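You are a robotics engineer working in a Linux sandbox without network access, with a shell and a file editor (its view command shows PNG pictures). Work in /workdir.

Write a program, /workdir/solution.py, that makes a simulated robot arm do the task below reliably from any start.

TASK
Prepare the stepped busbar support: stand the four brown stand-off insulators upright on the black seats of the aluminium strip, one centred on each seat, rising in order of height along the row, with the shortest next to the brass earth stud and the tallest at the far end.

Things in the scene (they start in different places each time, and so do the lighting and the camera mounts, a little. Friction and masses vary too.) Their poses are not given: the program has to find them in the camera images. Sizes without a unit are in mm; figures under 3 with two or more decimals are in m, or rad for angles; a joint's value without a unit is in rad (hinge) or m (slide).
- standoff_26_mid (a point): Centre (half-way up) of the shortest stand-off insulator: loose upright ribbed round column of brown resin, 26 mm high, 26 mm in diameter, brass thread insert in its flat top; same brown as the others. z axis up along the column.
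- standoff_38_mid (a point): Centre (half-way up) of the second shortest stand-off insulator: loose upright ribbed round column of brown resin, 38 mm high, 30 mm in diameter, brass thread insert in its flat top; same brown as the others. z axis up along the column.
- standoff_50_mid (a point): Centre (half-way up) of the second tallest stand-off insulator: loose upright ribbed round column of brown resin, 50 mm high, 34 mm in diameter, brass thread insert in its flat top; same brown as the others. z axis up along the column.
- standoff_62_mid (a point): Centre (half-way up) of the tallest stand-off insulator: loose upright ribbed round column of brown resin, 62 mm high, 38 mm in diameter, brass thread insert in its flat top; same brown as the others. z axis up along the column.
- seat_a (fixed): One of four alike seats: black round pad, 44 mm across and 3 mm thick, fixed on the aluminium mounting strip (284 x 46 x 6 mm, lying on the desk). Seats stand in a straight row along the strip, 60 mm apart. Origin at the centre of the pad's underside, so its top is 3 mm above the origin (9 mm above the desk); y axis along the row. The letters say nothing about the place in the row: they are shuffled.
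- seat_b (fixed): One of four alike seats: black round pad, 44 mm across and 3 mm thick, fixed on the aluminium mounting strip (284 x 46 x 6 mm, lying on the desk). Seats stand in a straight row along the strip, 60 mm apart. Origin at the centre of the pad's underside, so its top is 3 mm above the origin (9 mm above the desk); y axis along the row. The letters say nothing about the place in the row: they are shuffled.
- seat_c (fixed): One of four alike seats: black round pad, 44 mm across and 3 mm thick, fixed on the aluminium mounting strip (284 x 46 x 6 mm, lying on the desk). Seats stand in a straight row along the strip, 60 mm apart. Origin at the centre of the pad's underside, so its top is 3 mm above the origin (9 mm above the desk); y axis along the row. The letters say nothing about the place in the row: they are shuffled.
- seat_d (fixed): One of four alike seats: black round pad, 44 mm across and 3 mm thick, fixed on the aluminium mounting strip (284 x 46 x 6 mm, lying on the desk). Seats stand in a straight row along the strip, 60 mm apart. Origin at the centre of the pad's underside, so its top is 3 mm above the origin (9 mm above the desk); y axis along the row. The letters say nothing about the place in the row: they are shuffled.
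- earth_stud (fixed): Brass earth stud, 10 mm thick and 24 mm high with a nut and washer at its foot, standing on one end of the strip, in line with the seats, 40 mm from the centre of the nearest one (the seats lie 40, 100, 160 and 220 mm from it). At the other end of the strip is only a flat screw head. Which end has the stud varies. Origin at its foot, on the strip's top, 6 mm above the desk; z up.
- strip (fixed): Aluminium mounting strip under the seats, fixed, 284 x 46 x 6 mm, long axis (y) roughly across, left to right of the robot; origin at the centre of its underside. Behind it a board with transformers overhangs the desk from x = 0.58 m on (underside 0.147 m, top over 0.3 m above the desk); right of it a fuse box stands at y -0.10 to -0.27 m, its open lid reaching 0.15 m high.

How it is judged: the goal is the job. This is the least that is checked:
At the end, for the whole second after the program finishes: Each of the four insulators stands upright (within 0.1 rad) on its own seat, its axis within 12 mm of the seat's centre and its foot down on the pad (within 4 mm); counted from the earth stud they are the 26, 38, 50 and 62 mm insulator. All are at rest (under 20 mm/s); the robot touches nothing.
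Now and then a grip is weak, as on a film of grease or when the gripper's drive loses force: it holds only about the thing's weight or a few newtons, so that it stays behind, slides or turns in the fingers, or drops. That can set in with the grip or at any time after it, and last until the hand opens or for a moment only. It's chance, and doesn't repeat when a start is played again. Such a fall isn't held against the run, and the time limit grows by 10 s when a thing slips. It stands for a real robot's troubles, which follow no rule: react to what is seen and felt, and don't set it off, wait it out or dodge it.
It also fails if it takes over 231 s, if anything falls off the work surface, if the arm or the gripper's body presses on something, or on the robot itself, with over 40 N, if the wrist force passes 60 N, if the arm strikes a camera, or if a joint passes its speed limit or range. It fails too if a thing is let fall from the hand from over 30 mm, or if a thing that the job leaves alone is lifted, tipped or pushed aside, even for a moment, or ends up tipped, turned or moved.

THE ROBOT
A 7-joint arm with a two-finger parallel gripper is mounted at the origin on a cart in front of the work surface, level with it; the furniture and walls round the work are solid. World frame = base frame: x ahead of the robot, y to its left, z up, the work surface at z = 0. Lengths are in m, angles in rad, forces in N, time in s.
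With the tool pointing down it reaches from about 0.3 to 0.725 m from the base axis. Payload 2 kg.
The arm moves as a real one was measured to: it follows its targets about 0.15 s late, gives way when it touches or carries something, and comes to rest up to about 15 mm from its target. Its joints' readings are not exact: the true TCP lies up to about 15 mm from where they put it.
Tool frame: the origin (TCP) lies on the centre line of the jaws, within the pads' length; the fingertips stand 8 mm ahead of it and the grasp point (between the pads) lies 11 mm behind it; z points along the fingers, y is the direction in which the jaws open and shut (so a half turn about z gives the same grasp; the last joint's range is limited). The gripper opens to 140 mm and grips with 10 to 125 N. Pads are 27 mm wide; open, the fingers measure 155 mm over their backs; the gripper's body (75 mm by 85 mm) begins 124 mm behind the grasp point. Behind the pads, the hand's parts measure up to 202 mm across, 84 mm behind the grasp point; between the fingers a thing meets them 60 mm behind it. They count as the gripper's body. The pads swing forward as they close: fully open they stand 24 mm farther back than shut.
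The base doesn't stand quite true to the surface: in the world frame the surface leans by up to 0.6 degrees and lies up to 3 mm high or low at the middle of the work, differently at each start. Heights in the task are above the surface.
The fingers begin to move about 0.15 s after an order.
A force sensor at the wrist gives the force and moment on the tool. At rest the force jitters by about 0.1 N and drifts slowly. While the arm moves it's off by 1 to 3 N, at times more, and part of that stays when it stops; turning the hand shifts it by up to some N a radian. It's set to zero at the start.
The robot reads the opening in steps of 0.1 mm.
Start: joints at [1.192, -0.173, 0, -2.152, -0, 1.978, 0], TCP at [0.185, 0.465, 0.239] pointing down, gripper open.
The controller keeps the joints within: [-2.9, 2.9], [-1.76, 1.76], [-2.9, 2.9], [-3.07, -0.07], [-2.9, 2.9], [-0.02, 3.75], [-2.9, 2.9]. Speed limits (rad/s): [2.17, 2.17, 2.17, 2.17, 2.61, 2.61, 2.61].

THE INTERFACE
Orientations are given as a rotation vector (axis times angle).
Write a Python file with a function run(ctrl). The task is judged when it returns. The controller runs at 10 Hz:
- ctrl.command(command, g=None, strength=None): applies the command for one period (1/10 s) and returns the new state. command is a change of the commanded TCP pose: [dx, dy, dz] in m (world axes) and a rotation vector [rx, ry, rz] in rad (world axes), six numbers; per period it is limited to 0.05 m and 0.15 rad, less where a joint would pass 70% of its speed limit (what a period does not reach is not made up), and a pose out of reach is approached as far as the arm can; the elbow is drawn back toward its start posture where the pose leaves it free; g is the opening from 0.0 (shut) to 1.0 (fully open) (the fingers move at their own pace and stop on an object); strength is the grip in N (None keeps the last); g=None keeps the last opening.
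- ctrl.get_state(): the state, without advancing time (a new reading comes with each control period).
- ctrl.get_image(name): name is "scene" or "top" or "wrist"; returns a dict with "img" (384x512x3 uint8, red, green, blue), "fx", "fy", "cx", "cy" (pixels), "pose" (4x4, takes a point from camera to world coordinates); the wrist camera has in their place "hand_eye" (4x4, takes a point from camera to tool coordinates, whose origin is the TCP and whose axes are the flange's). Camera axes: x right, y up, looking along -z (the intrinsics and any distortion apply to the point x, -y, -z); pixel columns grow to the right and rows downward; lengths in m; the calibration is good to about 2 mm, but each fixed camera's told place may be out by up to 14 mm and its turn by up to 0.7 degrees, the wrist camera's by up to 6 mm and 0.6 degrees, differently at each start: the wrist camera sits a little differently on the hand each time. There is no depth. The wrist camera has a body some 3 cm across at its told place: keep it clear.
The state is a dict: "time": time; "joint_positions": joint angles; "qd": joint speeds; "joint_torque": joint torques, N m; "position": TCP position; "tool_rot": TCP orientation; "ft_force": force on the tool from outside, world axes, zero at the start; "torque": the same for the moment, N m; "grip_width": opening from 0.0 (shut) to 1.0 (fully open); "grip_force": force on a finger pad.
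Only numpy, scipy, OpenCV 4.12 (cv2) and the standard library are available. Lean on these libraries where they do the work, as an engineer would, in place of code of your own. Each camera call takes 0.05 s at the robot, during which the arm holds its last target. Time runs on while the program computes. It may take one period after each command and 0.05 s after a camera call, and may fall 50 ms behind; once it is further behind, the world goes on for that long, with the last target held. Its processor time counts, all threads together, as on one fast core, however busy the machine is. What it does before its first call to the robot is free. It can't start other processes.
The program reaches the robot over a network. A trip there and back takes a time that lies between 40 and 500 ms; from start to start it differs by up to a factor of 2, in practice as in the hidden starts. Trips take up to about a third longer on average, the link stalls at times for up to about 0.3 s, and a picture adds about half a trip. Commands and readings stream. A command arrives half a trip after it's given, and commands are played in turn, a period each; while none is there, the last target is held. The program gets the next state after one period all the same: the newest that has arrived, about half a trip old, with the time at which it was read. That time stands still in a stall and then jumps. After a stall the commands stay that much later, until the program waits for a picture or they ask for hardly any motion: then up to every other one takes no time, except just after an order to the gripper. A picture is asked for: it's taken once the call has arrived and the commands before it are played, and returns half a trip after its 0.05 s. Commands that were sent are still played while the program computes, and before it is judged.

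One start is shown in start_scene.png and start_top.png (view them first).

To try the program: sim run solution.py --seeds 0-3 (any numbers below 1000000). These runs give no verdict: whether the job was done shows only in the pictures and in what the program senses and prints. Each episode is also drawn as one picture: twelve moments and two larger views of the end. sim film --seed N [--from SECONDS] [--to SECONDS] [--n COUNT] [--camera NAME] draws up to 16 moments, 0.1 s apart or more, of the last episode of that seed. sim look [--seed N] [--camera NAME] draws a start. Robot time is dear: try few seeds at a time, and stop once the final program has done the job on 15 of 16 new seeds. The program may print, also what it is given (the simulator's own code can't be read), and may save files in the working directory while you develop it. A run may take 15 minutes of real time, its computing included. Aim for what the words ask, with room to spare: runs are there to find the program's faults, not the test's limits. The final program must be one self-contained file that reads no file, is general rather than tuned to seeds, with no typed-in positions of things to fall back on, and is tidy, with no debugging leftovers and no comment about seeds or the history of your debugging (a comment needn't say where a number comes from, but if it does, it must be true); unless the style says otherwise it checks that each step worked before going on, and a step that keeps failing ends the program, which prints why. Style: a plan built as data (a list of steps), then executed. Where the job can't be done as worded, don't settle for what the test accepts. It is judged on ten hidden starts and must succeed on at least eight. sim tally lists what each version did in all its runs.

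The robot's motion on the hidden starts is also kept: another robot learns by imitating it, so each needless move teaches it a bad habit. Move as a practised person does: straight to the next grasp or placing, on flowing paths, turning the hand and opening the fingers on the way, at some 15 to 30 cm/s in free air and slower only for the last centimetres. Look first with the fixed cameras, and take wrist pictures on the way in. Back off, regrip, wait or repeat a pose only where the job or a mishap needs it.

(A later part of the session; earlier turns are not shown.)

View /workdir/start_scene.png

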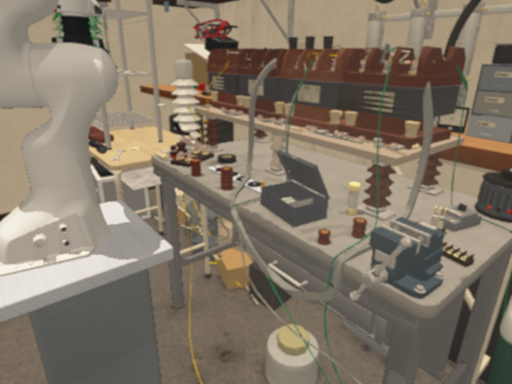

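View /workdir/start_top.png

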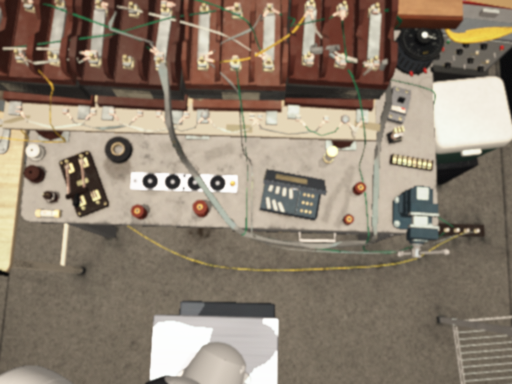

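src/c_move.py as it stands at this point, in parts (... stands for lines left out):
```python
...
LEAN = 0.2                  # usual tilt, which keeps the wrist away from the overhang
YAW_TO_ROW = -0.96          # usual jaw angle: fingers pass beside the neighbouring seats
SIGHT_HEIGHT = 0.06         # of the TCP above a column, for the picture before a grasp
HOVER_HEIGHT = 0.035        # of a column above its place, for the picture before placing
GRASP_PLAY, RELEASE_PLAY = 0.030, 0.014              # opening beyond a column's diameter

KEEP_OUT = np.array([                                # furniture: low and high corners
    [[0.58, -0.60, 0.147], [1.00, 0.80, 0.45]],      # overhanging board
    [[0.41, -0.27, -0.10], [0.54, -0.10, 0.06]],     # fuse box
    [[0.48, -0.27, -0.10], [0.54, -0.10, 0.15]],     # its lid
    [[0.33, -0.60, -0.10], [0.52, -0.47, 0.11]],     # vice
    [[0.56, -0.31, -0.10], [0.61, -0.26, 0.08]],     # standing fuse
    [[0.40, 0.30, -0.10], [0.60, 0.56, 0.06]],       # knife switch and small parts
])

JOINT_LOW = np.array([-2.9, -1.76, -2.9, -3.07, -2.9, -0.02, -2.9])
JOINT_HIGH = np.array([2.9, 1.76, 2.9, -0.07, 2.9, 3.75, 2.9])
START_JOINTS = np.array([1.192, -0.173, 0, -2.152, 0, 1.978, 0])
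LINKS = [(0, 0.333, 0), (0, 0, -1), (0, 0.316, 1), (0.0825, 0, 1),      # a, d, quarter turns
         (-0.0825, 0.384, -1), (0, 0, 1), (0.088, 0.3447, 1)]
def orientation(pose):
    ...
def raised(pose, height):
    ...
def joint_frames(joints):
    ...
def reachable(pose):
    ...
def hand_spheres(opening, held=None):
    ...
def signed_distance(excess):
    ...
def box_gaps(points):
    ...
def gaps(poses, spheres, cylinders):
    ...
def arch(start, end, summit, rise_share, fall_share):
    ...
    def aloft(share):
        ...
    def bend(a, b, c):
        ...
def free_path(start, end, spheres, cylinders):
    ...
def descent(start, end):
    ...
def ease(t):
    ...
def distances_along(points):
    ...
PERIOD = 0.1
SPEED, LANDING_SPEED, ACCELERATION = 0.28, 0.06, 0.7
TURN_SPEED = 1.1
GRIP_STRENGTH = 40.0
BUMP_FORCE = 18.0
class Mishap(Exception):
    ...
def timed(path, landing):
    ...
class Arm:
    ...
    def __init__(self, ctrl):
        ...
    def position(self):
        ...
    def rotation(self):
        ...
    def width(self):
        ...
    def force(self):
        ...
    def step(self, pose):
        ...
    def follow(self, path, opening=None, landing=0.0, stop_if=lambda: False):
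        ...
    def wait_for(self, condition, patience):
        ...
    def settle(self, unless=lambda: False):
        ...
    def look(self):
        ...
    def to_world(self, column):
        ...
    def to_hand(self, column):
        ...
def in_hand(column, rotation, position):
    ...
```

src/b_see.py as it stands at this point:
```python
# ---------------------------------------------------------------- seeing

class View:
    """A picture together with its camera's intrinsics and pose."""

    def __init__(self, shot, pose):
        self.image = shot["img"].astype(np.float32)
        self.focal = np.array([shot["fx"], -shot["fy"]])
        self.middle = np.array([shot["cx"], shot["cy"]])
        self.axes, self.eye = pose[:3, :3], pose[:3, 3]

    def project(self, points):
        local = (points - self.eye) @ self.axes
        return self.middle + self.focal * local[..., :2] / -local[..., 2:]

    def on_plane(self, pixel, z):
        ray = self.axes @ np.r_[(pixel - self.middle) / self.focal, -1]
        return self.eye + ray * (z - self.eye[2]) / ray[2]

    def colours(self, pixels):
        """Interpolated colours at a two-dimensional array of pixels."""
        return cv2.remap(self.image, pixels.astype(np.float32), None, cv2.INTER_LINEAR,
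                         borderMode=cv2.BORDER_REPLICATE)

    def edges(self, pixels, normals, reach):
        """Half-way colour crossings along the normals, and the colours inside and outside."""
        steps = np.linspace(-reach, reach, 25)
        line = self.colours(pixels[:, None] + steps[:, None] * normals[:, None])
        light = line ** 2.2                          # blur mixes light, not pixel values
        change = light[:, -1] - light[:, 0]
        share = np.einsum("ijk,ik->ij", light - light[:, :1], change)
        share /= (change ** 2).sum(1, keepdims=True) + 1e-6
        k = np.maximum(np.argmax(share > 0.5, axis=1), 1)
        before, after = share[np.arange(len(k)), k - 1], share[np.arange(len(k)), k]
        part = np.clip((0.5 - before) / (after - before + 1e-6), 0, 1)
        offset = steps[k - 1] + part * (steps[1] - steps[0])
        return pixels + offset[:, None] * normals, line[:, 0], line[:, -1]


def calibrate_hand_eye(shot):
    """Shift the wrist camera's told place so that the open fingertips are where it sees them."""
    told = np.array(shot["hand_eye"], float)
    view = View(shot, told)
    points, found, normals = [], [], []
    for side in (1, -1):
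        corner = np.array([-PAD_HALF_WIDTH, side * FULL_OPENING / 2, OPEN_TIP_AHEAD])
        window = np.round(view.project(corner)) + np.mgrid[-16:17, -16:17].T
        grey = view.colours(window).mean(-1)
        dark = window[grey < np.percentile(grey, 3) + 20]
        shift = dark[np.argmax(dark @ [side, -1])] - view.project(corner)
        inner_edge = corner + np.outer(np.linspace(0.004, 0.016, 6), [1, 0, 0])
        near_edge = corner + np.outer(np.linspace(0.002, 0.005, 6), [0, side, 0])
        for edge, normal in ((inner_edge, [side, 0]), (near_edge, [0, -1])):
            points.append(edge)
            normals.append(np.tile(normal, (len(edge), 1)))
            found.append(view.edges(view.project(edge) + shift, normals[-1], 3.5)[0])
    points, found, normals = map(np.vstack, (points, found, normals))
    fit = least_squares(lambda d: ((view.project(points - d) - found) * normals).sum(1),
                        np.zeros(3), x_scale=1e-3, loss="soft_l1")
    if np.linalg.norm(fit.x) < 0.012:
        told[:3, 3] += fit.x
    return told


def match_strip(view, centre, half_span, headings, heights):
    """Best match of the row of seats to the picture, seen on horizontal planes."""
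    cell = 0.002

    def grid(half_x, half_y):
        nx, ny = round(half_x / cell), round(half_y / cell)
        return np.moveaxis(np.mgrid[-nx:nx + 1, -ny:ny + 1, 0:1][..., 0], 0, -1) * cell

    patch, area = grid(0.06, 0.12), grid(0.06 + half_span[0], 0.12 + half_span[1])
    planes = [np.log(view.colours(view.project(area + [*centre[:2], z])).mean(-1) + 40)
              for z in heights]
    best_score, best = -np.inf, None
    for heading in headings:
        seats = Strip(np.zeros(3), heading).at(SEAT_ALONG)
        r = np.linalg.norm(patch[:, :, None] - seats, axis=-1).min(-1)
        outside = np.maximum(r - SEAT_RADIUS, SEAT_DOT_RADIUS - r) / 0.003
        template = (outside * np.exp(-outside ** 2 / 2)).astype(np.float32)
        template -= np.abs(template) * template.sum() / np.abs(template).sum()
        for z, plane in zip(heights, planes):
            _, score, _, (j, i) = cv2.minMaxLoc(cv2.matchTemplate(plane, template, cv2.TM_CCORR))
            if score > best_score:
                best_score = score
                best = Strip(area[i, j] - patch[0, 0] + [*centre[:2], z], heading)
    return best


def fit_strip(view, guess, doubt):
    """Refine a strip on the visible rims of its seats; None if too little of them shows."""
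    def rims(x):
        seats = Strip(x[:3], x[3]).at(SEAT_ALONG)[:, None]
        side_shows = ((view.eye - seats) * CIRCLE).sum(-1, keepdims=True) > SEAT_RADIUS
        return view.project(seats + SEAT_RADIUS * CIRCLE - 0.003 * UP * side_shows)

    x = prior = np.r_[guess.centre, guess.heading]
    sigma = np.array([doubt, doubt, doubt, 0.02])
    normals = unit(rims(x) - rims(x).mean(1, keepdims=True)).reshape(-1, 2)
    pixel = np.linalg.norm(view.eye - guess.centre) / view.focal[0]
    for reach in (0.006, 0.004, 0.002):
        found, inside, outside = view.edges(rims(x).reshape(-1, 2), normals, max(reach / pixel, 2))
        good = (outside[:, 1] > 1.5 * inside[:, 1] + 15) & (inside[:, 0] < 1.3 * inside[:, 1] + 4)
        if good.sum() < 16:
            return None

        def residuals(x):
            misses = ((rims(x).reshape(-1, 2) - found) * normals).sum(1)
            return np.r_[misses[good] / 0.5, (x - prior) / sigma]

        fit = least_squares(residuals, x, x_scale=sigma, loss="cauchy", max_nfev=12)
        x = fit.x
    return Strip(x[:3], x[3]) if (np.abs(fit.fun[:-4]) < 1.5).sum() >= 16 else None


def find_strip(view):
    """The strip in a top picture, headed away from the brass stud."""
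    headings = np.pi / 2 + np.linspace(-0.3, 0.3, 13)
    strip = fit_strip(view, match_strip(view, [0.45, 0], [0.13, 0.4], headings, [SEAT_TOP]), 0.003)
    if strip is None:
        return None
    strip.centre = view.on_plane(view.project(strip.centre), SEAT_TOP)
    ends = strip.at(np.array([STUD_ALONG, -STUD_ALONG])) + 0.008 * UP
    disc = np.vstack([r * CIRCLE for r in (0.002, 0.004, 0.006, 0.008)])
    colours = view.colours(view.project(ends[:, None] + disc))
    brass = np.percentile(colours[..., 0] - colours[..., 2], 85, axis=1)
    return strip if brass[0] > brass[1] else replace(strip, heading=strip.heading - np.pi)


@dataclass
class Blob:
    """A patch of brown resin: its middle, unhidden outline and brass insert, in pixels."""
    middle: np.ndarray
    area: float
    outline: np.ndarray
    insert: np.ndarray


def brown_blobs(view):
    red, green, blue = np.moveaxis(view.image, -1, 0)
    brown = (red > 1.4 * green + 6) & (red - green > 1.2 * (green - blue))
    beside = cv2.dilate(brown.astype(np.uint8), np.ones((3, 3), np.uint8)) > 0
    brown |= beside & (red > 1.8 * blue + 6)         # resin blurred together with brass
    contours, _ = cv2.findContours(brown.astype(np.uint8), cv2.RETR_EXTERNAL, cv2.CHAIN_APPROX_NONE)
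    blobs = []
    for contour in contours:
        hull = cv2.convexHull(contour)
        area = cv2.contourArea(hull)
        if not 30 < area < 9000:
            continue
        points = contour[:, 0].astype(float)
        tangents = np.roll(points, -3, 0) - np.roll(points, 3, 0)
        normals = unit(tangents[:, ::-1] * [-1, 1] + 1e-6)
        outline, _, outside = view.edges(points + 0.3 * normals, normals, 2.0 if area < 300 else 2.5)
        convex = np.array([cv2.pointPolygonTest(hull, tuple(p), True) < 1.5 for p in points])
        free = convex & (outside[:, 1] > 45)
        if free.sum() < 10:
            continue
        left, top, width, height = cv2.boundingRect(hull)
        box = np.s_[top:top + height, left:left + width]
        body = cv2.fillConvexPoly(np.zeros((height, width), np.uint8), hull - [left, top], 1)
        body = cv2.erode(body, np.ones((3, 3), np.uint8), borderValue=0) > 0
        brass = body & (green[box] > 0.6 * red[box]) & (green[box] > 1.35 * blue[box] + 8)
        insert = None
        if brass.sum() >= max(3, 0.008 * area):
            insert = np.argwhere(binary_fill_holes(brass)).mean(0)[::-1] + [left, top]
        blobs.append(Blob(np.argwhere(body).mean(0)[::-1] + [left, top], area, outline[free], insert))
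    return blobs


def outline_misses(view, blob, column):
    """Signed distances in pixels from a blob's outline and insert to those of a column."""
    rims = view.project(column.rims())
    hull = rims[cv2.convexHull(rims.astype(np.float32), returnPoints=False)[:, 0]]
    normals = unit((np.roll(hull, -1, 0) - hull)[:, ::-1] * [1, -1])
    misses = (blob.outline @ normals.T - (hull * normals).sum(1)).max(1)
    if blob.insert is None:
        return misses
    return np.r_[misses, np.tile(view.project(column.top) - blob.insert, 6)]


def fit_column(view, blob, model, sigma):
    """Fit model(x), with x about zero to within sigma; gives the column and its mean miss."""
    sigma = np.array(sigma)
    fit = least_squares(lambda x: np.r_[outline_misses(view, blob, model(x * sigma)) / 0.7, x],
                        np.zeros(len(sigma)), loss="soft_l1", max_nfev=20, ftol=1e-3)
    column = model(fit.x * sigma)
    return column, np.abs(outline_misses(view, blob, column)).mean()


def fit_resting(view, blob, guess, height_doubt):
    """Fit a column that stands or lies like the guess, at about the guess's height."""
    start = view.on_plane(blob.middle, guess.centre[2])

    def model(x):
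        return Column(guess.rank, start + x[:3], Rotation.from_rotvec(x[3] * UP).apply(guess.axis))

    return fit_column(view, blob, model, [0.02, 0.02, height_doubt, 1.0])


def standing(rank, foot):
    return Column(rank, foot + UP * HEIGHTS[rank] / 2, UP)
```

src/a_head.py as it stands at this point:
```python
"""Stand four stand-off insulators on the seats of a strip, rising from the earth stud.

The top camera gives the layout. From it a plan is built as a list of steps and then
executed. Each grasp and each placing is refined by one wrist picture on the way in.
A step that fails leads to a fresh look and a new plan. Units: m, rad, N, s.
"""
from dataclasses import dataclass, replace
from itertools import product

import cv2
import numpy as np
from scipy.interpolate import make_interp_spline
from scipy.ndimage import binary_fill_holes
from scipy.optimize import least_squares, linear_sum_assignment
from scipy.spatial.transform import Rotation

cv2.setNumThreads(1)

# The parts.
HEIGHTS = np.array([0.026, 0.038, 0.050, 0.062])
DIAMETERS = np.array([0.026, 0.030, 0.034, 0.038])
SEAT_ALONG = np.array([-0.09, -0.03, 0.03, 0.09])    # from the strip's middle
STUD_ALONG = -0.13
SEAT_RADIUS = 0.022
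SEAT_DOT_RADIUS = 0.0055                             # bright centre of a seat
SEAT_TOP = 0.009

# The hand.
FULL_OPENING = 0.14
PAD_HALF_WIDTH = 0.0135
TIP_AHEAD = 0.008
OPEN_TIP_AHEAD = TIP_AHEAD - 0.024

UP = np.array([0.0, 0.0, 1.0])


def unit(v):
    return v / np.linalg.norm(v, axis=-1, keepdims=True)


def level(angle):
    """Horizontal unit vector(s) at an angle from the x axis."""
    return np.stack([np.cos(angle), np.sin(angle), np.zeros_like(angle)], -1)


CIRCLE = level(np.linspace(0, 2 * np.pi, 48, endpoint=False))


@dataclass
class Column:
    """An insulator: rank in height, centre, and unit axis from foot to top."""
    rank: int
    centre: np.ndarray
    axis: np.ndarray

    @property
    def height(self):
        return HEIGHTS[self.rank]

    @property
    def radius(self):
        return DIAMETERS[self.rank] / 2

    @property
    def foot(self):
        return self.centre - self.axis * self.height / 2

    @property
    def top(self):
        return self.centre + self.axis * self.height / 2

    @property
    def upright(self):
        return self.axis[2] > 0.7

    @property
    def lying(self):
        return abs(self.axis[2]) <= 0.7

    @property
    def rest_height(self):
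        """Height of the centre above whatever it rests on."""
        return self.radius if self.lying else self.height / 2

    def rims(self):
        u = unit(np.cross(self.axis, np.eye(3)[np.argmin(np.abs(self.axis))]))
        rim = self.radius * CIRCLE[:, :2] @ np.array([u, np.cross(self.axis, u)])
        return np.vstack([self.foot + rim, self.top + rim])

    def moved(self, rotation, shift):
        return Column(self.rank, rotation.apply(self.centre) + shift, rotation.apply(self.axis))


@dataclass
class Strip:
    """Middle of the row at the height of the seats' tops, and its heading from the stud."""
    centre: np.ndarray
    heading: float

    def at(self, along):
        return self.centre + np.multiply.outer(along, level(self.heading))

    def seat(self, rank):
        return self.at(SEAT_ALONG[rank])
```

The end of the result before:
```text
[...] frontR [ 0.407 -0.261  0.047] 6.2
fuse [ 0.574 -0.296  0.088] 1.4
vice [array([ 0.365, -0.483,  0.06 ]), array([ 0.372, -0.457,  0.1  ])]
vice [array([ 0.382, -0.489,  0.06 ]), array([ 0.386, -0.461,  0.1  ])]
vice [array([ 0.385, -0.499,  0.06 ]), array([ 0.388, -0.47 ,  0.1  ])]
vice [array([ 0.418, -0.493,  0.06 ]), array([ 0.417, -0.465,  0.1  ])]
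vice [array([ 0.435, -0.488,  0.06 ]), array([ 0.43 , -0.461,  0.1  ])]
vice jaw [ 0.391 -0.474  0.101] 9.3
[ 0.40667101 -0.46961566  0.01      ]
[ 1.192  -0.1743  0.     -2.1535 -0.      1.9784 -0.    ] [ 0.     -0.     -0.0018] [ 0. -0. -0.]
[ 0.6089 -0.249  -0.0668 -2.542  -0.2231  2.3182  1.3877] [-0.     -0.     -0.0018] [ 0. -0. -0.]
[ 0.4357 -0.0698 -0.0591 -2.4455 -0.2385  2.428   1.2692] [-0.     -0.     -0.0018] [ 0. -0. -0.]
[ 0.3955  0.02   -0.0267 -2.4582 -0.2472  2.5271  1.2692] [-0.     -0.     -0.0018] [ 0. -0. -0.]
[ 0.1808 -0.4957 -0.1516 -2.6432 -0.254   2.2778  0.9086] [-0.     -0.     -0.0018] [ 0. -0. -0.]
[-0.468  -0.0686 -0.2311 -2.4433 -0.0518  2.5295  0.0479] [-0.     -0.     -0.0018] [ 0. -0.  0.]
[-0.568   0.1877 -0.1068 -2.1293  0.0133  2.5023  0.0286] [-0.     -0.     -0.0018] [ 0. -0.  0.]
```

```bash
cd /workdir; python3 - <<'E'
s=open('src/c_move.py').read()
s=s.replace('0.3447','0.3429').replace('[[0.48, -0.27','[[0.455, -0.27').replace('[0.61, -0.26, 0.08]','[0.60, -0.27, 0.09]')
open('src/c_move.py','w').write(s)
s=open('src/b_see.py').read()
s=s.replace('def outline_misses(view, blob, column):','def outline_misses(view, blob, column, swell=0.0):').replace('.sum(1)).max(1)\n','.sum(1)).max(1) - swell\n')
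s=s.replace('''    sigma = np.array(sigma)
    fit = least_squares(lambda x: np.r_[outline_misses(view, blob, model(x * sigma)) / 0.7, x],
                        np.zeros(len(sigma)), loss="soft_l1", max_nfev=20, ftol=1e-3)
    column = model(fit.x * sigma)
''','''    def residuals(x):
        misses = outline_misses(view, blob, model(x[:-1] * sigma), x[-1] * EDGE_DOUBT)
        return np.r_[misses / 0.7, x]

    fit = least_squares(residuals, np.zeros(len(sigma) + 1), loss="soft_l1", max_nfev=20, ftol=1e-3)
    column = model(fit.x[:-1] * sigma)
''')
s=s.replace('class View:','''EDGE_DOUBT = 0.2            # pixels by which a whole outline may be swollen or shrunk


class View:''')
s=s.replace('''np.r_[guess.centre, guess.heading]
    sigma = np.array([doubt, doubt, doubt, 0.02])''','''np.r_[guess.centre, guess.heading, 0]
    sigma = np.array([doubt, doubt, doubt, 0.02, EDGE_DOUBT])''').replace("- found) * normals).sum(1)\n            return","- found) * normals).sum(1) + x[4]\n            return").replace("fit.fun[:-4]","fit.fun[:-len(x)]")
s+='''def recognise(view, blob, rank, ground, doubt):
    """The resting attitude of a column that best explains a blob, and its misfit."""
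    guesses = [standing(rank, ground * UP)]
    if blob.insert is None:
        guesses[0].axis = -UP
    headings = np.arange(4) * (np.pi / 4 if blob.insert is None else np.pi / 2)
    guesses += [Column(rank, (ground + DIAMETERS[rank] / 2) * UP, a) for a in level(headings)]
    best, best_misfit = None, np.inf
    for guess in guesses:
        column, miss = fit_resting(view, blob, guess, doubt)
        misfit = miss + ((column.centre[2] - guess.centre[2]) / 0.03) ** 2
        if misfit < best_misfit:
            best, best_misfit = column, misfit
        if best.upright and best_misfit < 0.5:
            break
    if best.lying and blob.insert is None and best.axis @ (view.eye - best.centre) > 0:
        best.axis = -best.axis                       # the end in sight is the bare foot
    return best, best_misfit


def fit_held(view, expected, hand_axes):
    """Where a column sits between the jaws, having perhaps slid or turned; None if unseen."""
    blobs = [b for b in brown_blobs(view)
             if b.area > 500 and np.linalg.norm(b.middle - view.project(expected.centre)) < 45]
    if not blobs:
        return None
    blob = min(blobs, key=lambda b: np.linalg.norm(b.middle - view.project(expected.centre)))
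    best, best_miss = None, 1.2
    for turn in (0, 0.8, -0.8, 1.6, -1.6):
        def model(x):
            axis = Rotation.from_rotvec((turn + x[3]) * hand_axes[:, 1]).apply(expected.axis)
            return Column(expected.rank, expected.centre + hand_axes @ x[:3], axis)

        column, miss = fit_column(view, blob, model, [0.003, 0.001, 0.002, 0.03])
        if miss < best_miss:
            best, best_miss = column, miss
        if best_miss < 0.6:
            break
    return best


'''
open('src/b_see.py','w').write(s)
E
cat > src/d_job.py <<'E'
# ---------------------------------------------------------------- planning

STEEPEST_TILT = 1.0
SEATED_WITHIN = 0.007


@dataclass
class Transfer:
    """One move of a column: hand angles (yaw, tilt) at both ends, and where it is set down."""
    rank: int
    grasp_angles: np.ndarray
    place_angles: np.ndarray
    spot: np.ndarray         # a free place on the desk, or None for the column's own seat


@dataclass
class Step:
    action: str
    transfer: Transfer = None


def lowest_point(pose, opening):
    spheres = hand_spheres(opening)
    return pose[2] + (orientation(pose).apply(spheres[:, :3])[:, 2] - spheres[:, 3]).min()


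def grasp_pose(column, angles):
    """Grasp a standing column near its upper end, a lying one across its middle."""
    yaw, tilt = angles
    if column.lying:
        point = column.foot + max(0.019, column.height / 2) * column.axis
        yaw = np.unwrap([yaw, np.arctan2(column.axis[1], column.axis[0])], period=np.pi)[1]
    else:
        point = column.centre + (max(0.018, column.height - 0.026) - column.height / 2) * UP
    pose = np.r_[point, yaw, tilt]
    ground = column.centre[2] - column.rest_height
    return raised(pose, max(0, ground + 0.004 - lowest_point(pose, 2 * column.radius)))


def place_pose(held, support, angles):
    """The hand's pose when the held column rests on a point, and the column there."""
    turned = held.moved(orientation(np.r_[support, angles]), 0)
    centre = support + turned.rest_height * UP
    return np.r_[centre - turned.centre, angles], replace(turned, centre=centre)


@dataclass
class Layout:
    """Where everything is believed to be, and what can be done from there."""
    strip: Strip
    columns: dict            # by rank; a column in the hand or out of sight is left out
    spots: list              # places on the desk where columns have stood

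    def seated(self, rank):
        column = self.columns.get(rank)
        return (column is not None and column.upright
                and np.linalg.norm((column.foot - self.strip.seat(rank))[:2]) < SEATED_WITHIN)

    def cylinders(self, without=None):
        stud = (self.strip.at(STUD_ALONG) + 0.009 * UP, UP, 0.006, 0.024)
        return [stud] + [(c.centre, c.axis, c.radius, c.height)
                         for c in self.columns.values() if c.rank != without]

    def support(self, transfer):
        return self.strip.seat(transfer.rank) if transfer.spot is None else transfer.spot

    @property
    def usual_yaw(self):
        return self.strip.heading % np.pi - np.pi / 2 + YAW_TO_ROW

    @property
    def yaws(self):
        return self.usual_yaw + 0.25 * np.arange(-7, 15)

    def awkwardness(self, poses, spheres, rank):
        """Cost of poses: how unusual their angles are and how tight the room is."""
        gap = gaps(poses, spheres, self.cylinders(rank)).min(1)
        cost = (0.3 * np.abs(poses[:, 3] - self.usual_yaw) + (poses[:, 4] - LEAN) ** 2
                + 300 * np.maximum(0.008 - gap, 0))
        return np.where(gap > -0.002, cost, np.inf)

    def best_placing(self, held, below=np.inf):
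        """The cheapest way to seat a held column or, failing that, to ready it for a new grasp."""
        to_stand = np.arctan2(held.axis[0], -held.axis[2])
        to_lie = to_stand - np.copysign(np.pi / 2, to_stand)
        goals = [(0, None, to_stand)] + [(6, spot, to_stand) for spot in self.spots]
        goals += [(12, spot, to_lie) for spot in self.spots]
        opening = 2 * held.radius + RELEASE_PLAY
        best = None
        for detour, spot, tilt in goals:
            if detour >= below or abs(tilt) > STEEPEST_TILT:
                continue
            transfer = Transfer(held.rank, None, None, spot)
            support = self.support(transfer)
            poses, placed = zip(*(place_pose(held, support, (yaw, tilt)) for yaw in self.yaws))
            if lowest_point(poses[0], opening) < support[2]:
                continue
            costs = detour + self.awkwardness(np.array(poses), hand_spheres(opening, held), held.rank)
            costs += [3 * (1 + c.axis[0]) * c.lying for c in placed]     # top toward the robot
            for i in np.argsort(costs):
                if costs[i] < below and reachable(poses[i]):
                    below, best = costs[i], replace(transfer, place_angles=poses[i][3:])
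        return below, best

    def best_transfer(self, column):
        yaws, tilts = self.yaws, np.linspace(-1, 1, 11)
        if column.lying:
            yaws = np.arctan2(column.axis[1], column.axis[0]) % np.pi - np.array([0, np.pi])
        elif column.upright:
            tilts = (LEAN, 2 * LEAN, 3 * LEAN)
        poses = np.array([grasp_pose(column, angles) for angles in product(yaws, tilts)])
        costs = self.awkwardness(poses, hand_spheres(2 * column.radius + GRASP_PLAY), column.rank)
        best_cost, best = np.inf, None
        for i in np.argsort(costs):
            if costs[i] < best_cost and reachable(poses[i]):
                held = in_hand(column, orientation(poses[i]), poses[i, :3])
                cost, transfer = self.best_placing(held, best_cost - costs[i])
                if transfer:
                    best_cost, best = costs[i] + cost, replace(transfer, grasp_angles=poses[i, 3:])
        return best


def make_plan(layout, held):
    """The steps from this layout to the finished row, columns nearest the row first."""
    layout = replace(layout, columns=dict(layout.columns))
    plan = []

    def add_placing(transfer, held):
        plan.extend(Step(action, transfer) for action in ("carry", "set_down", "release"))
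        _, layout.columns[held.rank] = place_pose(held, layout.support(transfer), transfer.place_angles)

    def distance_to_row(rank):
        row = layout.strip.at(np.linspace(STUD_ALONG, -STUD_ALONG, 27))
        return np.linalg.norm((row - layout.columns[rank].centre)[:, :2], axis=1).min()

    if held:
        _, transfer = layout.best_placing(held)
        if transfer is None:
            raise Mishap("there is no room to set down the insulator in the hand")
        add_placing(transfer, held)
    for rank in 2 * sorted(layout.columns, key=distance_to_row):
        for _ in range(3):                           # a fallen column may take several grasps
            column = layout.columns[rank]
            transfer = None if layout.seated(rank) else layout.best_transfer(column)
            if transfer is None:
                break
            plan.extend(Step(action, transfer) for action in ("approach", "grasp"))
            pose = grasp_pose(column, transfer.grasp_angles)
            add_placing(transfer, in_hand(column, orientation(pose), pose[:3]))
            if layout.columns[rank].upright:
                break
    return plan + [Step("check_row")]


# ---------------------------------------------------------------- doing

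WORK_AREA = np.array([[0.34, -0.60], [0.64, 0.60]])
WORST_MISFIT = 1.3
TOUCH_FORCE = 2.0
TRIES = 4


def name(rank):
    return f"the {HEIGHTS[rank] * 1000:.0f} mm insulator"


class Job:
    """The steps of the plan, and what is known while they are carried out."""

    def __init__(self, ctrl):
        self.ctrl = ctrl
        view = self.top_view()
        self.arm = Arm(ctrl)
        self.rest_pose = self.arm.pose
        strip = find_strip(view)
        if strip is None:
            raise Mishap("the strip is not in the top picture")
        self.layout = Layout(strip, {}, [])
        self.held = None             # the column in the hand, in the tool frame
        self.top_shift = np.zeros(3)  # from the top camera's positions to the arm's
        self.strip_sighted = False   # whether the wrist camera has located the strip
        self.lost = False            # whether the whole desk needs another look
        self.unsure = set()          # fallen columns whose top end is not known
        self.clutter = []            # brown things that are not the job's
        self.find_columns(view)
        self.unsighted = set(self.layout.columns)
        self.layout.spots = [column.foot for column in self.layout.columns.values()]

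    # Looking.

    @property
    def ground(self):
        return self.layout.strip.centre[2] - SEAT_TOP

    def top_view(self, shift=0):
        shot = self.ctrl.get_image("top")
        pose = np.array(shot["pose"], float)
        pose[:3, 3] += shift
        return View(shot, pose)

    def blobs_on_desk(self, view):
        """Blobs in the work area, each with its rough position, known clutter aside."""
        placed = [(b, view.on_plane(b.middle, self.ground + 0.02)) for b in brown_blobs(view)]
        return [(b, p) for b, p in placed
                if np.all((p[:2] > WORK_AREA[0]) & (p[:2] < WORK_AREA[1]))
                and all(np.linalg.norm(p - self.top_shift - c) > 0.02 for c in self.clutter)]

    def find_columns(self, view):
        """Tell the four standing columns apart by their sizes in the first top picture."""
        blobs = self.blobs_on_desk(view)
        if len(blobs) < len(HEIGHTS):
            raise Mishap("the top picture does not show four insulators")
        fits = [[fit_resting(view, blob, standing(rank, np.zeros(3)), 1e-4) for blob, _ in blobs]
                for rank in range(len(HEIGHTS))]
        costs = np.array([[miss ** 2 for _, miss in row] for row in fits])
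        ranks, chosen = linear_sum_assignment(costs + [4 * (b.insert is None) for b, _ in blobs])
        self.layout.columns = {int(rank): fits[rank][i][0] for rank, i in zip(ranks, chosen)}
        self.clutter = [p for i, (_, p) in enumerate(blobs) if i not in chosen]

    def sight_strip(self, view):
        strip, doubt = self.layout.strip, 0.002
        if not self.strip_sighted:
            heights = strip.centre[2] + np.linspace(-0.016, 0.016, 5)
            strip, doubt = match_strip(view, strip.centre, [0.02, 0.02], [strip.heading], heights), 0.01
        strip = fit_strip(view, strip, doubt)
        if strip is not None:
            self.layout.strip, self.strip_sighted = strip, True

    def sight_column(self, view, rank):
        """Update a column from a wrist picture of the place where it should be."""
        expected = self.layout.columns[rank]
        doubt = 0.004 if self.strip_sighted else 0.01
        fits = [(*recognise(view, blob, rank, self.ground, doubt), blob)
                for blob, p in self.blobs_on_desk(view)
                if np.linalg.norm((p - expected.centre)[:2]) < 0.06]
        column, misfit, blob = min(fits, key=lambda fit: fit[1], default=(None, np.inf, None))
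        if misfit > WORST_MISFIT:
            self.lost = True
            raise Mishap(f"{name(rank)} is not where it was expected")
        self.layout.columns[rank] = column
        end_in_sight = blob.insert is not None or column.axis @ unit(view.eye - column.foot) < -0.25
        self.unsure = self.unsure - {rank} if end_in_sight else self.unsure | {rank}
        if rank in self.unsighted and column.upright:
            self.unsighted.remove(rank)
            self.shift_unsighted(column.centre - expected.centre)
        return column

    def shift_unsighted(self, shift):
        """Pass a correction found by the wrist camera on to what only the top camera has seen."""
        self.top_shift = self.top_shift + shift
        for rank in self.unsighted:
            self.layout.columns[rank].centre += shift
        if not self.strip_sighted:
            self.layout.strip.centre += shift
        self.layout.spots = [spot + shift for spot in self.layout.spots]

    def survey(self):
        """Swing the arm out of the top camera's way and find all columns again."""
        side = 1 if self.arm.pose[1] > -0.15 else -1
        self.travel(self.rest_pose * [1, side, 1, 0, 0] + [0, 0, 0, -0.3, 0])
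        self.arm.look()
        view = self.top_view(self.top_shift)
        strip = fit_strip(view, self.layout.strip, 0.005)
        blobs = self.blobs_on_desk(view)
        known, self.layout.columns = self.layout.columns, {}
        self.lost, self.unsighted, self.unsure = False, set(), set()
        if not blobs:
            return
        fits = [[recognise(view, blob, rank, self.ground, 1e-4) for blob, _ in blobs]
                for rank in range(len(HEIGHTS))]

        def unmoved(column):
            old = known.get(column.rank)
            return (old is not None and old.upright and column.upright
                    and np.linalg.norm((old.centre - column.centre)[:2]) < 0.02)

        costs = [[min(misfit, 2) ** 2 - 0.5 * unmoved(c) for c, misfit in row] for row in fits]
        for rank, i in zip(*linear_sum_assignment(costs)):
            column, misfit = fits[rank][i]
            if misfit < WORST_MISFIT:
                self.layout.columns[column.rank] = known[rank] if unmoved(column) else column
        self.unsure = {c.rank for c in self.layout.columns.values() if not c.upright}

    def inspect(self, rank):
        """Look along a fallen column to see which end has the insert."""
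        column, yaw = self.layout.columns[rank], self.layout.usual_yaw
        if column.lying:
            yaw = np.unwrap([-0.2, np.arctan2(column.axis[1], column.axis[0])], period=np.pi)[1]
        pose = np.r_[column.centre - 0.05 * level(yaw) + 0.08 * UP, yaw, LEAN]
        pose[0] = min(pose[0], KEEP_OUT[0, 0, 0] - 0.1)
        opening = 2 * column.radius + GRASP_PLAY
        while pose[2] < 0.2 and gaps(pose, hand_spheres(opening), self.layout.cylinders()).min() < 0.015:
            pose = raised(pose, 0.01)
        self.travel(pose, opening)
        self.sight_column(self.arm.look(), rank)

    def take_stock(self):
        """After a mishap, find out again whatever is in doubt."""
        if self.lost:
            self.survey()
        for rank in sorted(self.unsure):
            self.inspect(rank)
        if self.unsure:
            raise Mishap(f"cannot tell which way {name(min(self.unsure))} lies")

    # Moving.

    def hand_empty(self):
        return self.held is not None and self.arm.width < 2 * self.held.radius - 0.008

    def follow(self, path, **options):
        if not self.arm.follow(path, stop_if=self.hand_empty, **options):
            self.note_loss()

    def travel(self, pose, opening=None):
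        spheres = hand_spheres(max(self.arm.opening, opening or 0), self.held)
        if self.held:
            spheres = hand_spheres(self.arm.width, self.held)
        self.follow(free_path(self.arm.pose, pose, spheres, self.layout.cylinders()), opening=opening)

    def note_loss(self):
        """The hand is empty. A column lost near its old place or low down is looked for there."""
        column, self.held = self.arm.to_world(self.held), None
        if np.linalg.norm((column.centre - self.taken.centre)[:2]) < 0.03:
            self.layout.columns[column.rank] = self.taken
        elif column.foot[2] - self.ground < 0.06:
            self.layout.columns[column.rank] = standing(column.rank, np.r_[column.foot[:2], self.ground])
        else:
            self.lost = True
        raise Mishap(f"{name(column.rank)} slipped out of the fingers")

    # The steps.

    def approach(self, transfer):
        planned = self.layout.columns[transfer.rank]
        pose = grasp_pose(planned, transfer.grasp_angles)
        pose[2] = planned.centre[2] + planned.rest_height + SIGHT_HEIGHT
        self.travel(pose, 2 * planned.radius + GRASP_PLAY)
        view = self.arm.look()
        column = self.sight_column(view, transfer.rank)
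        if not self.strip_sighted and np.linalg.norm(column.foot - self.layout.strip.centre) < 0.2:
            self.sight_strip(view)
            column = self.sight_column(view, transfer.rank)
        if column.axis @ planned.axis < 0.95 or self.layout.seated(transfer.rank):
            raise Mishap(f"{name(transfer.rank)} does not rest as the plan assumed")

    def grasp(self, transfer):
        arm, column = self.arm, self.layout.columns[transfer.rank]
        diameter = 2 * column.radius
        self.follow(descent(arm.pose, grasp_pose(column, transfer.grasp_angles)), landing=0.015)
        for arm.opening in (diameter + 0.016, diameter + 0.006, diameter - 0.002, 0.0):
            arm.step(arm.pose)
        arm.settle()
        if abs(arm.width - diameter) > 0.003:
            reason = f"the fingers closed to {arm.width * 1000:.0f} mm on {name(column.rank)}"
            arm.opening = max(arm.width, diameter) + RELEASE_PLAY
            arm.settle()
            raise Mishap(reason)
        self.taken = self.layout.columns.pop(column.rank)
        self.held = arm.to_hand(column)

    def carry(self, transfer):
        arm = self.arm
        pose, _ = place_pose(self.held, self.layout.support(transfer), transfer.place_angles)
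        self.travel(raised(pose, HOVER_HEIGHT))
        view = arm.look()
        if self.hand_empty():
            self.note_loss()
        if transfer.spot is None:
            self.sight_strip(view)
        seen = fit_held(view, arm.to_world(self.held), arm.rotation.as_matrix())
        if seen is not None:
            before, self.held = self.held, arm.to_hand(seen)
            if before.axis @ self.held.axis < np.cos(0.25):
                raise Mishap(f"{name(transfer.rank)} turned in the fingers")

    def set_down(self, transfer):
        arm = self.arm
        yaw, tilt = transfer.place_angles
        tilt = np.unwrap([tilt, np.arctan2(self.held.axis[0], -self.held.axis[2])], period=np.pi / 2)[1]
        pose, _ = place_pose(self.held, self.layout.support(transfer), (yaw, tilt))
        free_force = arm.force[2]

        def touching():
            return arm.force[2] - free_force > TOUCH_FORCE and arm.position[2] < pose[2] + 0.008

        self.follow(descent(arm.pose, raised(pose, -0.003)), landing=0.015)
        arm.settle(unless=touching)
        while not touching() and not self.hand_empty():
            if arm.pose[2] < pose[2] - 0.02:
                raise Mishap(f"{name(transfer.rank)} did not touch down")
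            arm.step(raised(arm.pose, -0.0008))
        if self.hand_empty():
            self.note_loss()

    def release(self, transfer):
        arm, column = self.arm, self.arm.to_world(self.held)
        column.axis = unit(column.axis * ([1, 1, 0] if column.lying else UP))
        arm.opening = 2 * column.radius + RELEASE_PLAY
        if not arm.wait_for(lambda: arm.width > 2 * column.radius + 0.003, 1.0):
            raise Mishap("the fingers did not open")
        self.layout.columns[transfer.rank], self.held = column, None

    def check_row(self, _):
        """Withdraw to where the wrist camera sees the whole row, and check it."""
        strip = self.layout.strip
        heading = level(self.layout.usual_yaw)
        self.travel(np.r_[strip.centre - 0.05 * heading + [-0.02, 0, 0.15], self.layout.usual_yaw, LEAN], 0.1)
        view = self.arm.look()
        blobs = [b for b in brown_blobs(view) if b.insert is not None]
        print([np.round(min((view.on_plane(b.insert, strip.centre[2] + HEIGHTS[k]) - strip.seat(k) for b in blobs), key=np.linalg.norm)[:2] * 1e3, 1) for k in range(4)])


def run(ctrl):
    try:
        job = Job(ctrl)
    except Mishap as mishap:
        print(f"Cannot start: {mishap}.")
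        return
    failures = Counter()
    while True:
        try:
            job.take_stock()
            for step in make_plan(job.layout, job.held):
                getattr(job, step.action)(step.transfer)
            print("Done: the four insulators stand on their seats, rising from the earth stud.")
            return
        except Mishap as mishap:
            failures[str(mishap)] += 1
            if failures[str(mishap)] >= TRIES:
                print(f"Giving up: {mishap}.")
                return
            print(f"Planning again: {mishap}.")
E
sed -i 's/^from dataclasses/from collections import Counter\nfrom dataclasses/' src/a_head.py
cat > dbg_tail.py <<'E'


# ======== development harness
import pickle,time
np.set_printoptions(precision=1,suppress=True,linewidth=200)
class Rec:
    def __init__(s,c): s.c=c;s.log=[];s.pics=[];s.tag='';s.hook=None
    def get_state(s): return s.c.get_state()
    def get_image(s,n):
        d=s.c.get_image(n); s.pics.append(dict(d,n=n,s=s.c.get_state(),tag=s.tag)); return d
    def command(s,c,g=None,st=None):
        if s.hook: g,st=s.hook(g,st)
        r=s.c.command(c,g,st); s.log.append((s.tag,c,g,r)); return r
def wrap(n):
    f=getattr(Job,n)
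    def w(j,*a):
        j.ctrl.tag=n; j.ctrl.job=j; h=j.held; st=j.layout.strip.centre.copy(); t=a[0] if a else None
        try: return f(j,*a)
        finally:
            A=j.arm; m=''
            if n=='approach' and t.rank in j.layout.columns: c=j.layout.columns[t.rank]; m=f"r{t.rank} foot {c.foot*1e3} ax {c.axis} ground {j.ground*1e3:.1f} ang {np.degrees(t.grasp_angles)} {np.degrees(t.place_angles)} spot {t.spot is not None}"
            if n in('grasp','set_down'): m=f"err {(A.position-A.pose[:3])*1e3} F {A.force} w {A.width*1e3:.1f}"
            if n=='set_down' and j.held: c=A.to_world(j.held); m+=f" foot-seat {(c.foot-j.layout.support(t))*1e3} ax {c.axis[:2]*100}"
            if n=='carry' and j.held: m=f"held {h.centre*1e3}->{j.held.centre*1e3} turn {100*(j.held.axis[0]-h.axis[0]):.1f} dstrip {(j.layout.strip.centre-st)*1e3}"
            if n in('survey','inspect'): m=str([(c.rank,c.centre*1e3,c.axis) for c in j.layout.columns.values()]).replace('array','')
            if m and (VERB or n in('survey','inspect','approach')): print(f"{A.state['time']:5.1f} {n} {m}")
    setattr(Job,n,w)
for n_ in 'approach grasp carry set_down release check_row survey inspect'.split(): wrap(n_)
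run0=run; VERB=1; HOOK=None
def run(ctrl):
    r=Rec(ctrl)
    if HOOK: r.hook=HOOK(r)
    try: run0(r)
    finally:
        f='d/r_%d.pkl'%(int(time.time()*1000)%10**8); print(f); pickle.dump((r.log,r.pics),open(f,'wb'))
E
cat > mk.sh <<'E'
cat src/*.py > solution.py; cat solution.py dbg_tail.py > dbg.py
E
sh mk.sh; sim run dbg.py --seeds 0-1
```

```text
seed 0: ran (63.35 s, 0.81 s of it while the program computed)
  peaks (forces smoothed over 0.04 s; joint_speed as a share of its limit): {'wrist_N': 6.13, 'joint_speed': 0.31}
  printed:
      5.9 approach r3 foot [431.6  17.3   3. ] ax [0. 0. 1.] ground 8.9 ang [-61.1  11.5] [-61.1  11.5] spot False
      7.9 grasp err [ 0.5 -2.   2. ] F [ 0.  -1.2  2.5] w 35.8
     10.2 carry held [-3.4 -0.   6.4]->[-5.9 -0.   6.8] turn 0.1 dstrip [-1.5  3.2 -1.5]
     13.6 set_down err [-5.1 -7.1  9.2] F [-0.6 -1.6  1.4] w 35.8 foot-seat [-5.6 -8.  -3.5] ax [1.4 2.4]
     16.3 approach r1 foot [413.4 199.8   4.4] ax [0. 0. 1.] ground 7.4 ang [-61.1  11.5] [-61.1  11.5] spot False
     18.3 grasp err [-3.5  1.7  3.1] F [ 0.  -1.3  2. ] w 27.5
     20.5 carry held [ 2.7 -0.   2.5]->[1.4 0.  7.2] turn -3.9 dstrip [ 1.3  0.3 -0.1]
     23.6 set_down err [-1.5  0.3  6.3] F [-0.4 -1.7  2.9] w 26.9 foot-seat [-2.   0.2 -3.1] ax [1.9 0.5]
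     27.8 approach r0 foot [ 408.9 -359.9    1.9] ax [0. 0. 1.] ground 7.4 ang [-61.1  11.5] [-61.1  11.5] spot False
     32.0 grasp err [2.4 3.8 1.6] F [ 0.3 -1.3  0.4] w 40.0
    Planning again: the fingers closed to 23 mm on the 26 mm insulator.
     36.1 approach r3 foot [515.2 174.1  12.9] ax [0. 0. 1.] ground 7.4 ang [-61.4  11.5] [-61.4  11.5] spot False
     39.0 grasp err [ 2.9 -4.1  3.4] F [-0.7 -0.2  5.8] w 35.8
     40.8 carry held [-6.7  0.   7. ]->[-5.5 -0.   6.7] turn -0.4 dstrip [-0.5 -0.1  0.4]
     44.2 set_down err [-0.5 -0.2  8.9] F [-0.1 -1.8  1.6] w 35.8 foot-seat [-1.3 -0.5 -2.9] ax [2.  0.7]
     48.7 approach r0 foot [ 410.8 -360.1    2.4] ax [0. 0. 1.] ground 7.7 ang [-61.4  11.5] [-61.4  11.5] spot False
     52.9 grasp err [2.4 3.6 1. ] F [ 0.3 -1.7  0.1] w 40.0
    Planning again: the fingers closed to 23 mm on the 26 mm insulator.
     54.9 approach r0 foot [ 413.3 -360.9    2.7] ax [0. 0. 1.] ground 7.7 ang [-61.4  11.5] [-61.4  11.5] spot False
     57.3 grasp err [ 0.  -0.9  2.2] F [ 0.5 -1.4  0.6] w 22.7
    Planning again: the fingers closed to 23 mm on the 26 mm insulator.
     59.3 approach r0 foot [ 412.2 -362.2    2.8] ax [0. 0. 1.] ground 7.7 ang [-61.4  11.5] [-61.4  11.5] spot False
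     61.7 grasp err [2.4 2.3 2. ] F [ 0.5 -1.6  0.3] w 22.7
    Giving up: the fingers closed to 23 mm on the 26 mm insulator.
    d/r_16191704.pkl
seed 1: ran (105.6 s, 9.3 s of it while the program computed)
  peaks (forces smoothed over 0.04 s; joint_speed as a share of its limit): {'wrist_N': 10.57, 'joint_speed': 0.34}
  printed:
     12.1 approach r3 foot [424.1 155.8  -0.1] ax [0. 0. 1.] ground 6.6 ang [-49.8  11.5] [-49.8  11.5] spot True
     14.3 grasp err [-0.1 -0.9  1.9] F [-1.1  0.7  1.3] w 35.8
     16.3 carry held [-2.  -0.   6.7]->[-4.6 -0.   6.4] turn 0.1 dstrip [0. 0. 0.]
     17.5 set_down err [-3.3  3.1  2.6] F [-3.3 -0.4 10.3] w 35.8 foot-seat [-4.3  2.9 -0.3] ax [2.9 0.8]
     20.5 approach r1 foot [431.3  49.7  -2.7] ax [0. 0. 1.] ground 6.6 ang [-49.8  11.5] [-49.8  11.5] spot False
     23.0 grasp err [-0.7 -0.5  0.9] F [-1.2  0.6  0.5] w 27.6
     25.2 carry held [ 0.2 -0.  -0.1]->[-2.   0.   0.1] turn 0.6 dstrip [-0.2 -0.2 -3.9]
     28.3 set_down err [-6.4 -0.1  8.8] F [-1.3  0.3  3.2] w 27.6 foot-seat [-6.8 -0.2 -6.2] ax [2.5 0.2]
     32.9 approach r0 foot [ 488.9 -384.7   -2.2] ax [0. 0. 1.] ground 2.8 ang [-49.8  11.5] [-49.8  11.5] spot False
     37.2 grasp err [2.5 1.9 2.7] F [-0.9  0.5  0.3] w 40.0
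    Planning again: the fingers closed to 23 mm on the 26 mm insulator.
     41.3 approach r3 foot [407.2 180.    1.6] ax [0. 0. 1.] ground 2.8 ang [-50.2  11.5] [-50.2  11.5] spot False
     44.3 grasp err [ 0.7 -0.6  1.3] F [-0.6  0.2 -0. ] w 35.6
     46.5 carry held [-2.2 -0.   6. ]->[-4.3  0.   7. ] turn -1.1 dstrip [-1.3  1.6  3. ]
     50.6 set_down err [-4.9 -6.5 11.8] F [-0.9  0.   1.7] w 35.6 foot-seat [-5.2 -7.3 -5.6] ax [1.  1.9]
     55.4 approach r2 foot [ 406.8 -359.6   -2.3] ax [0. 0. 1.] ground 5.7 ang [-50.2  11.5] [-50.2  11.5] spot False
     58.4 grasp err [3.2 1.  1.2] F [-1.9  1.1  4.1] w 31.8
     62.6 carry held [-1.3  0.  -0. ]->[-0.5  0.  -1. ] turn -0.4 dstrip [-0.  -1.5 -1.1]
     66.5 set_down err [ 3.8 -4.5  9.1] F [-1.6  0.3  1.7] w 31.8 foot-seat [ 3.7 -5.3 -6.7] ax [0.2 3.3]
     71.1 approach r0 foot [ 492.  -385.1   -2. ] ax [0. 0. 1.] ground 4.6 ang [-50.2  11.5] [-50.2  11.5] spot False
     75.5 grasp err [2.7 1.5 1.7] F [-1.1  0.5  0.4] w 40.0
    Planning again: the fingers closed to 23 mm on the 26 mm insulator.
     79.8 approach r3 foot [493.1 224.2   9.2] ax [0. 0. 1.] ground 4.6 ang [-50.7  11.5] [-50.7  11.5] spot False
    Planning again: the 62 mm insulator is not where it was expected.
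     83.3 survey [(0, ([ 492. , -385.1,   11. ]), ([0., 0., 1.])), (1, ([502.1, 109.5,  24.6]), ([0., 0., 1.])), (2, ([506.3, 165.1,  31.9]), ([0., 0., 1.])), (3, ([493.1, 224.2,  40.2]), ([0., 0., 1.]))]
     87.9 approach r3 foot [493.1 224.2   9.2] ax [0. 0. 1.] ground 4.6 ang [-50.7  11.5] [-50.7  11.5] spot False
    Planning again: the 62 mm insulator is not where it was expected.
     91.3 survey [(0, ([ 492. , -385.1,   11. ]), ([0., 0., 1.])), (1, ([502.1, 109.5,  24.6]), ([0., 0., 1.])), (2, ([506.3, 165.1,  31.9]), ([0., 0., 1.])), (3, ([493.1, 224.2,  40.2]), ([0., 0., 1.]))]
     95.9 approach r3 foot [493.1 224.2   9.2] ax [0. 0. 1.] ground 4.6 ang [-50.7  11.5] [-50.7  11.5] spot False
    Planning again: the 62 mm insulator is not where it was expected.
     99.3 survey [(0, ([ 492. , -385.1,   11. ]), ([0., 0., 1.])), (1, ([502.1, 109.5,  24.6]), ([0., 0., 1.])), (2, ([506.3, 165.1,  31.9]), ([0., 0., 1.])), (3, ([493.1, 224.2,  40.2]), ([0., 0., 1.]))]
    103.9 approach r3 foot [493.1 224.2   9.2] ax [0. 0. 1.] ground 4.6 ang [-50.7  11.5] [-50.7  11.5] spot False
    Giving up: the 62 mm insulator is not where it was expected.
    d/r_16247674.pkl
seed 0 drawn, picture: /workdir/pics/film_17_0.png
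seed 1 drawn, picture: /workdir/pics/film_17_1.png
2 run
```

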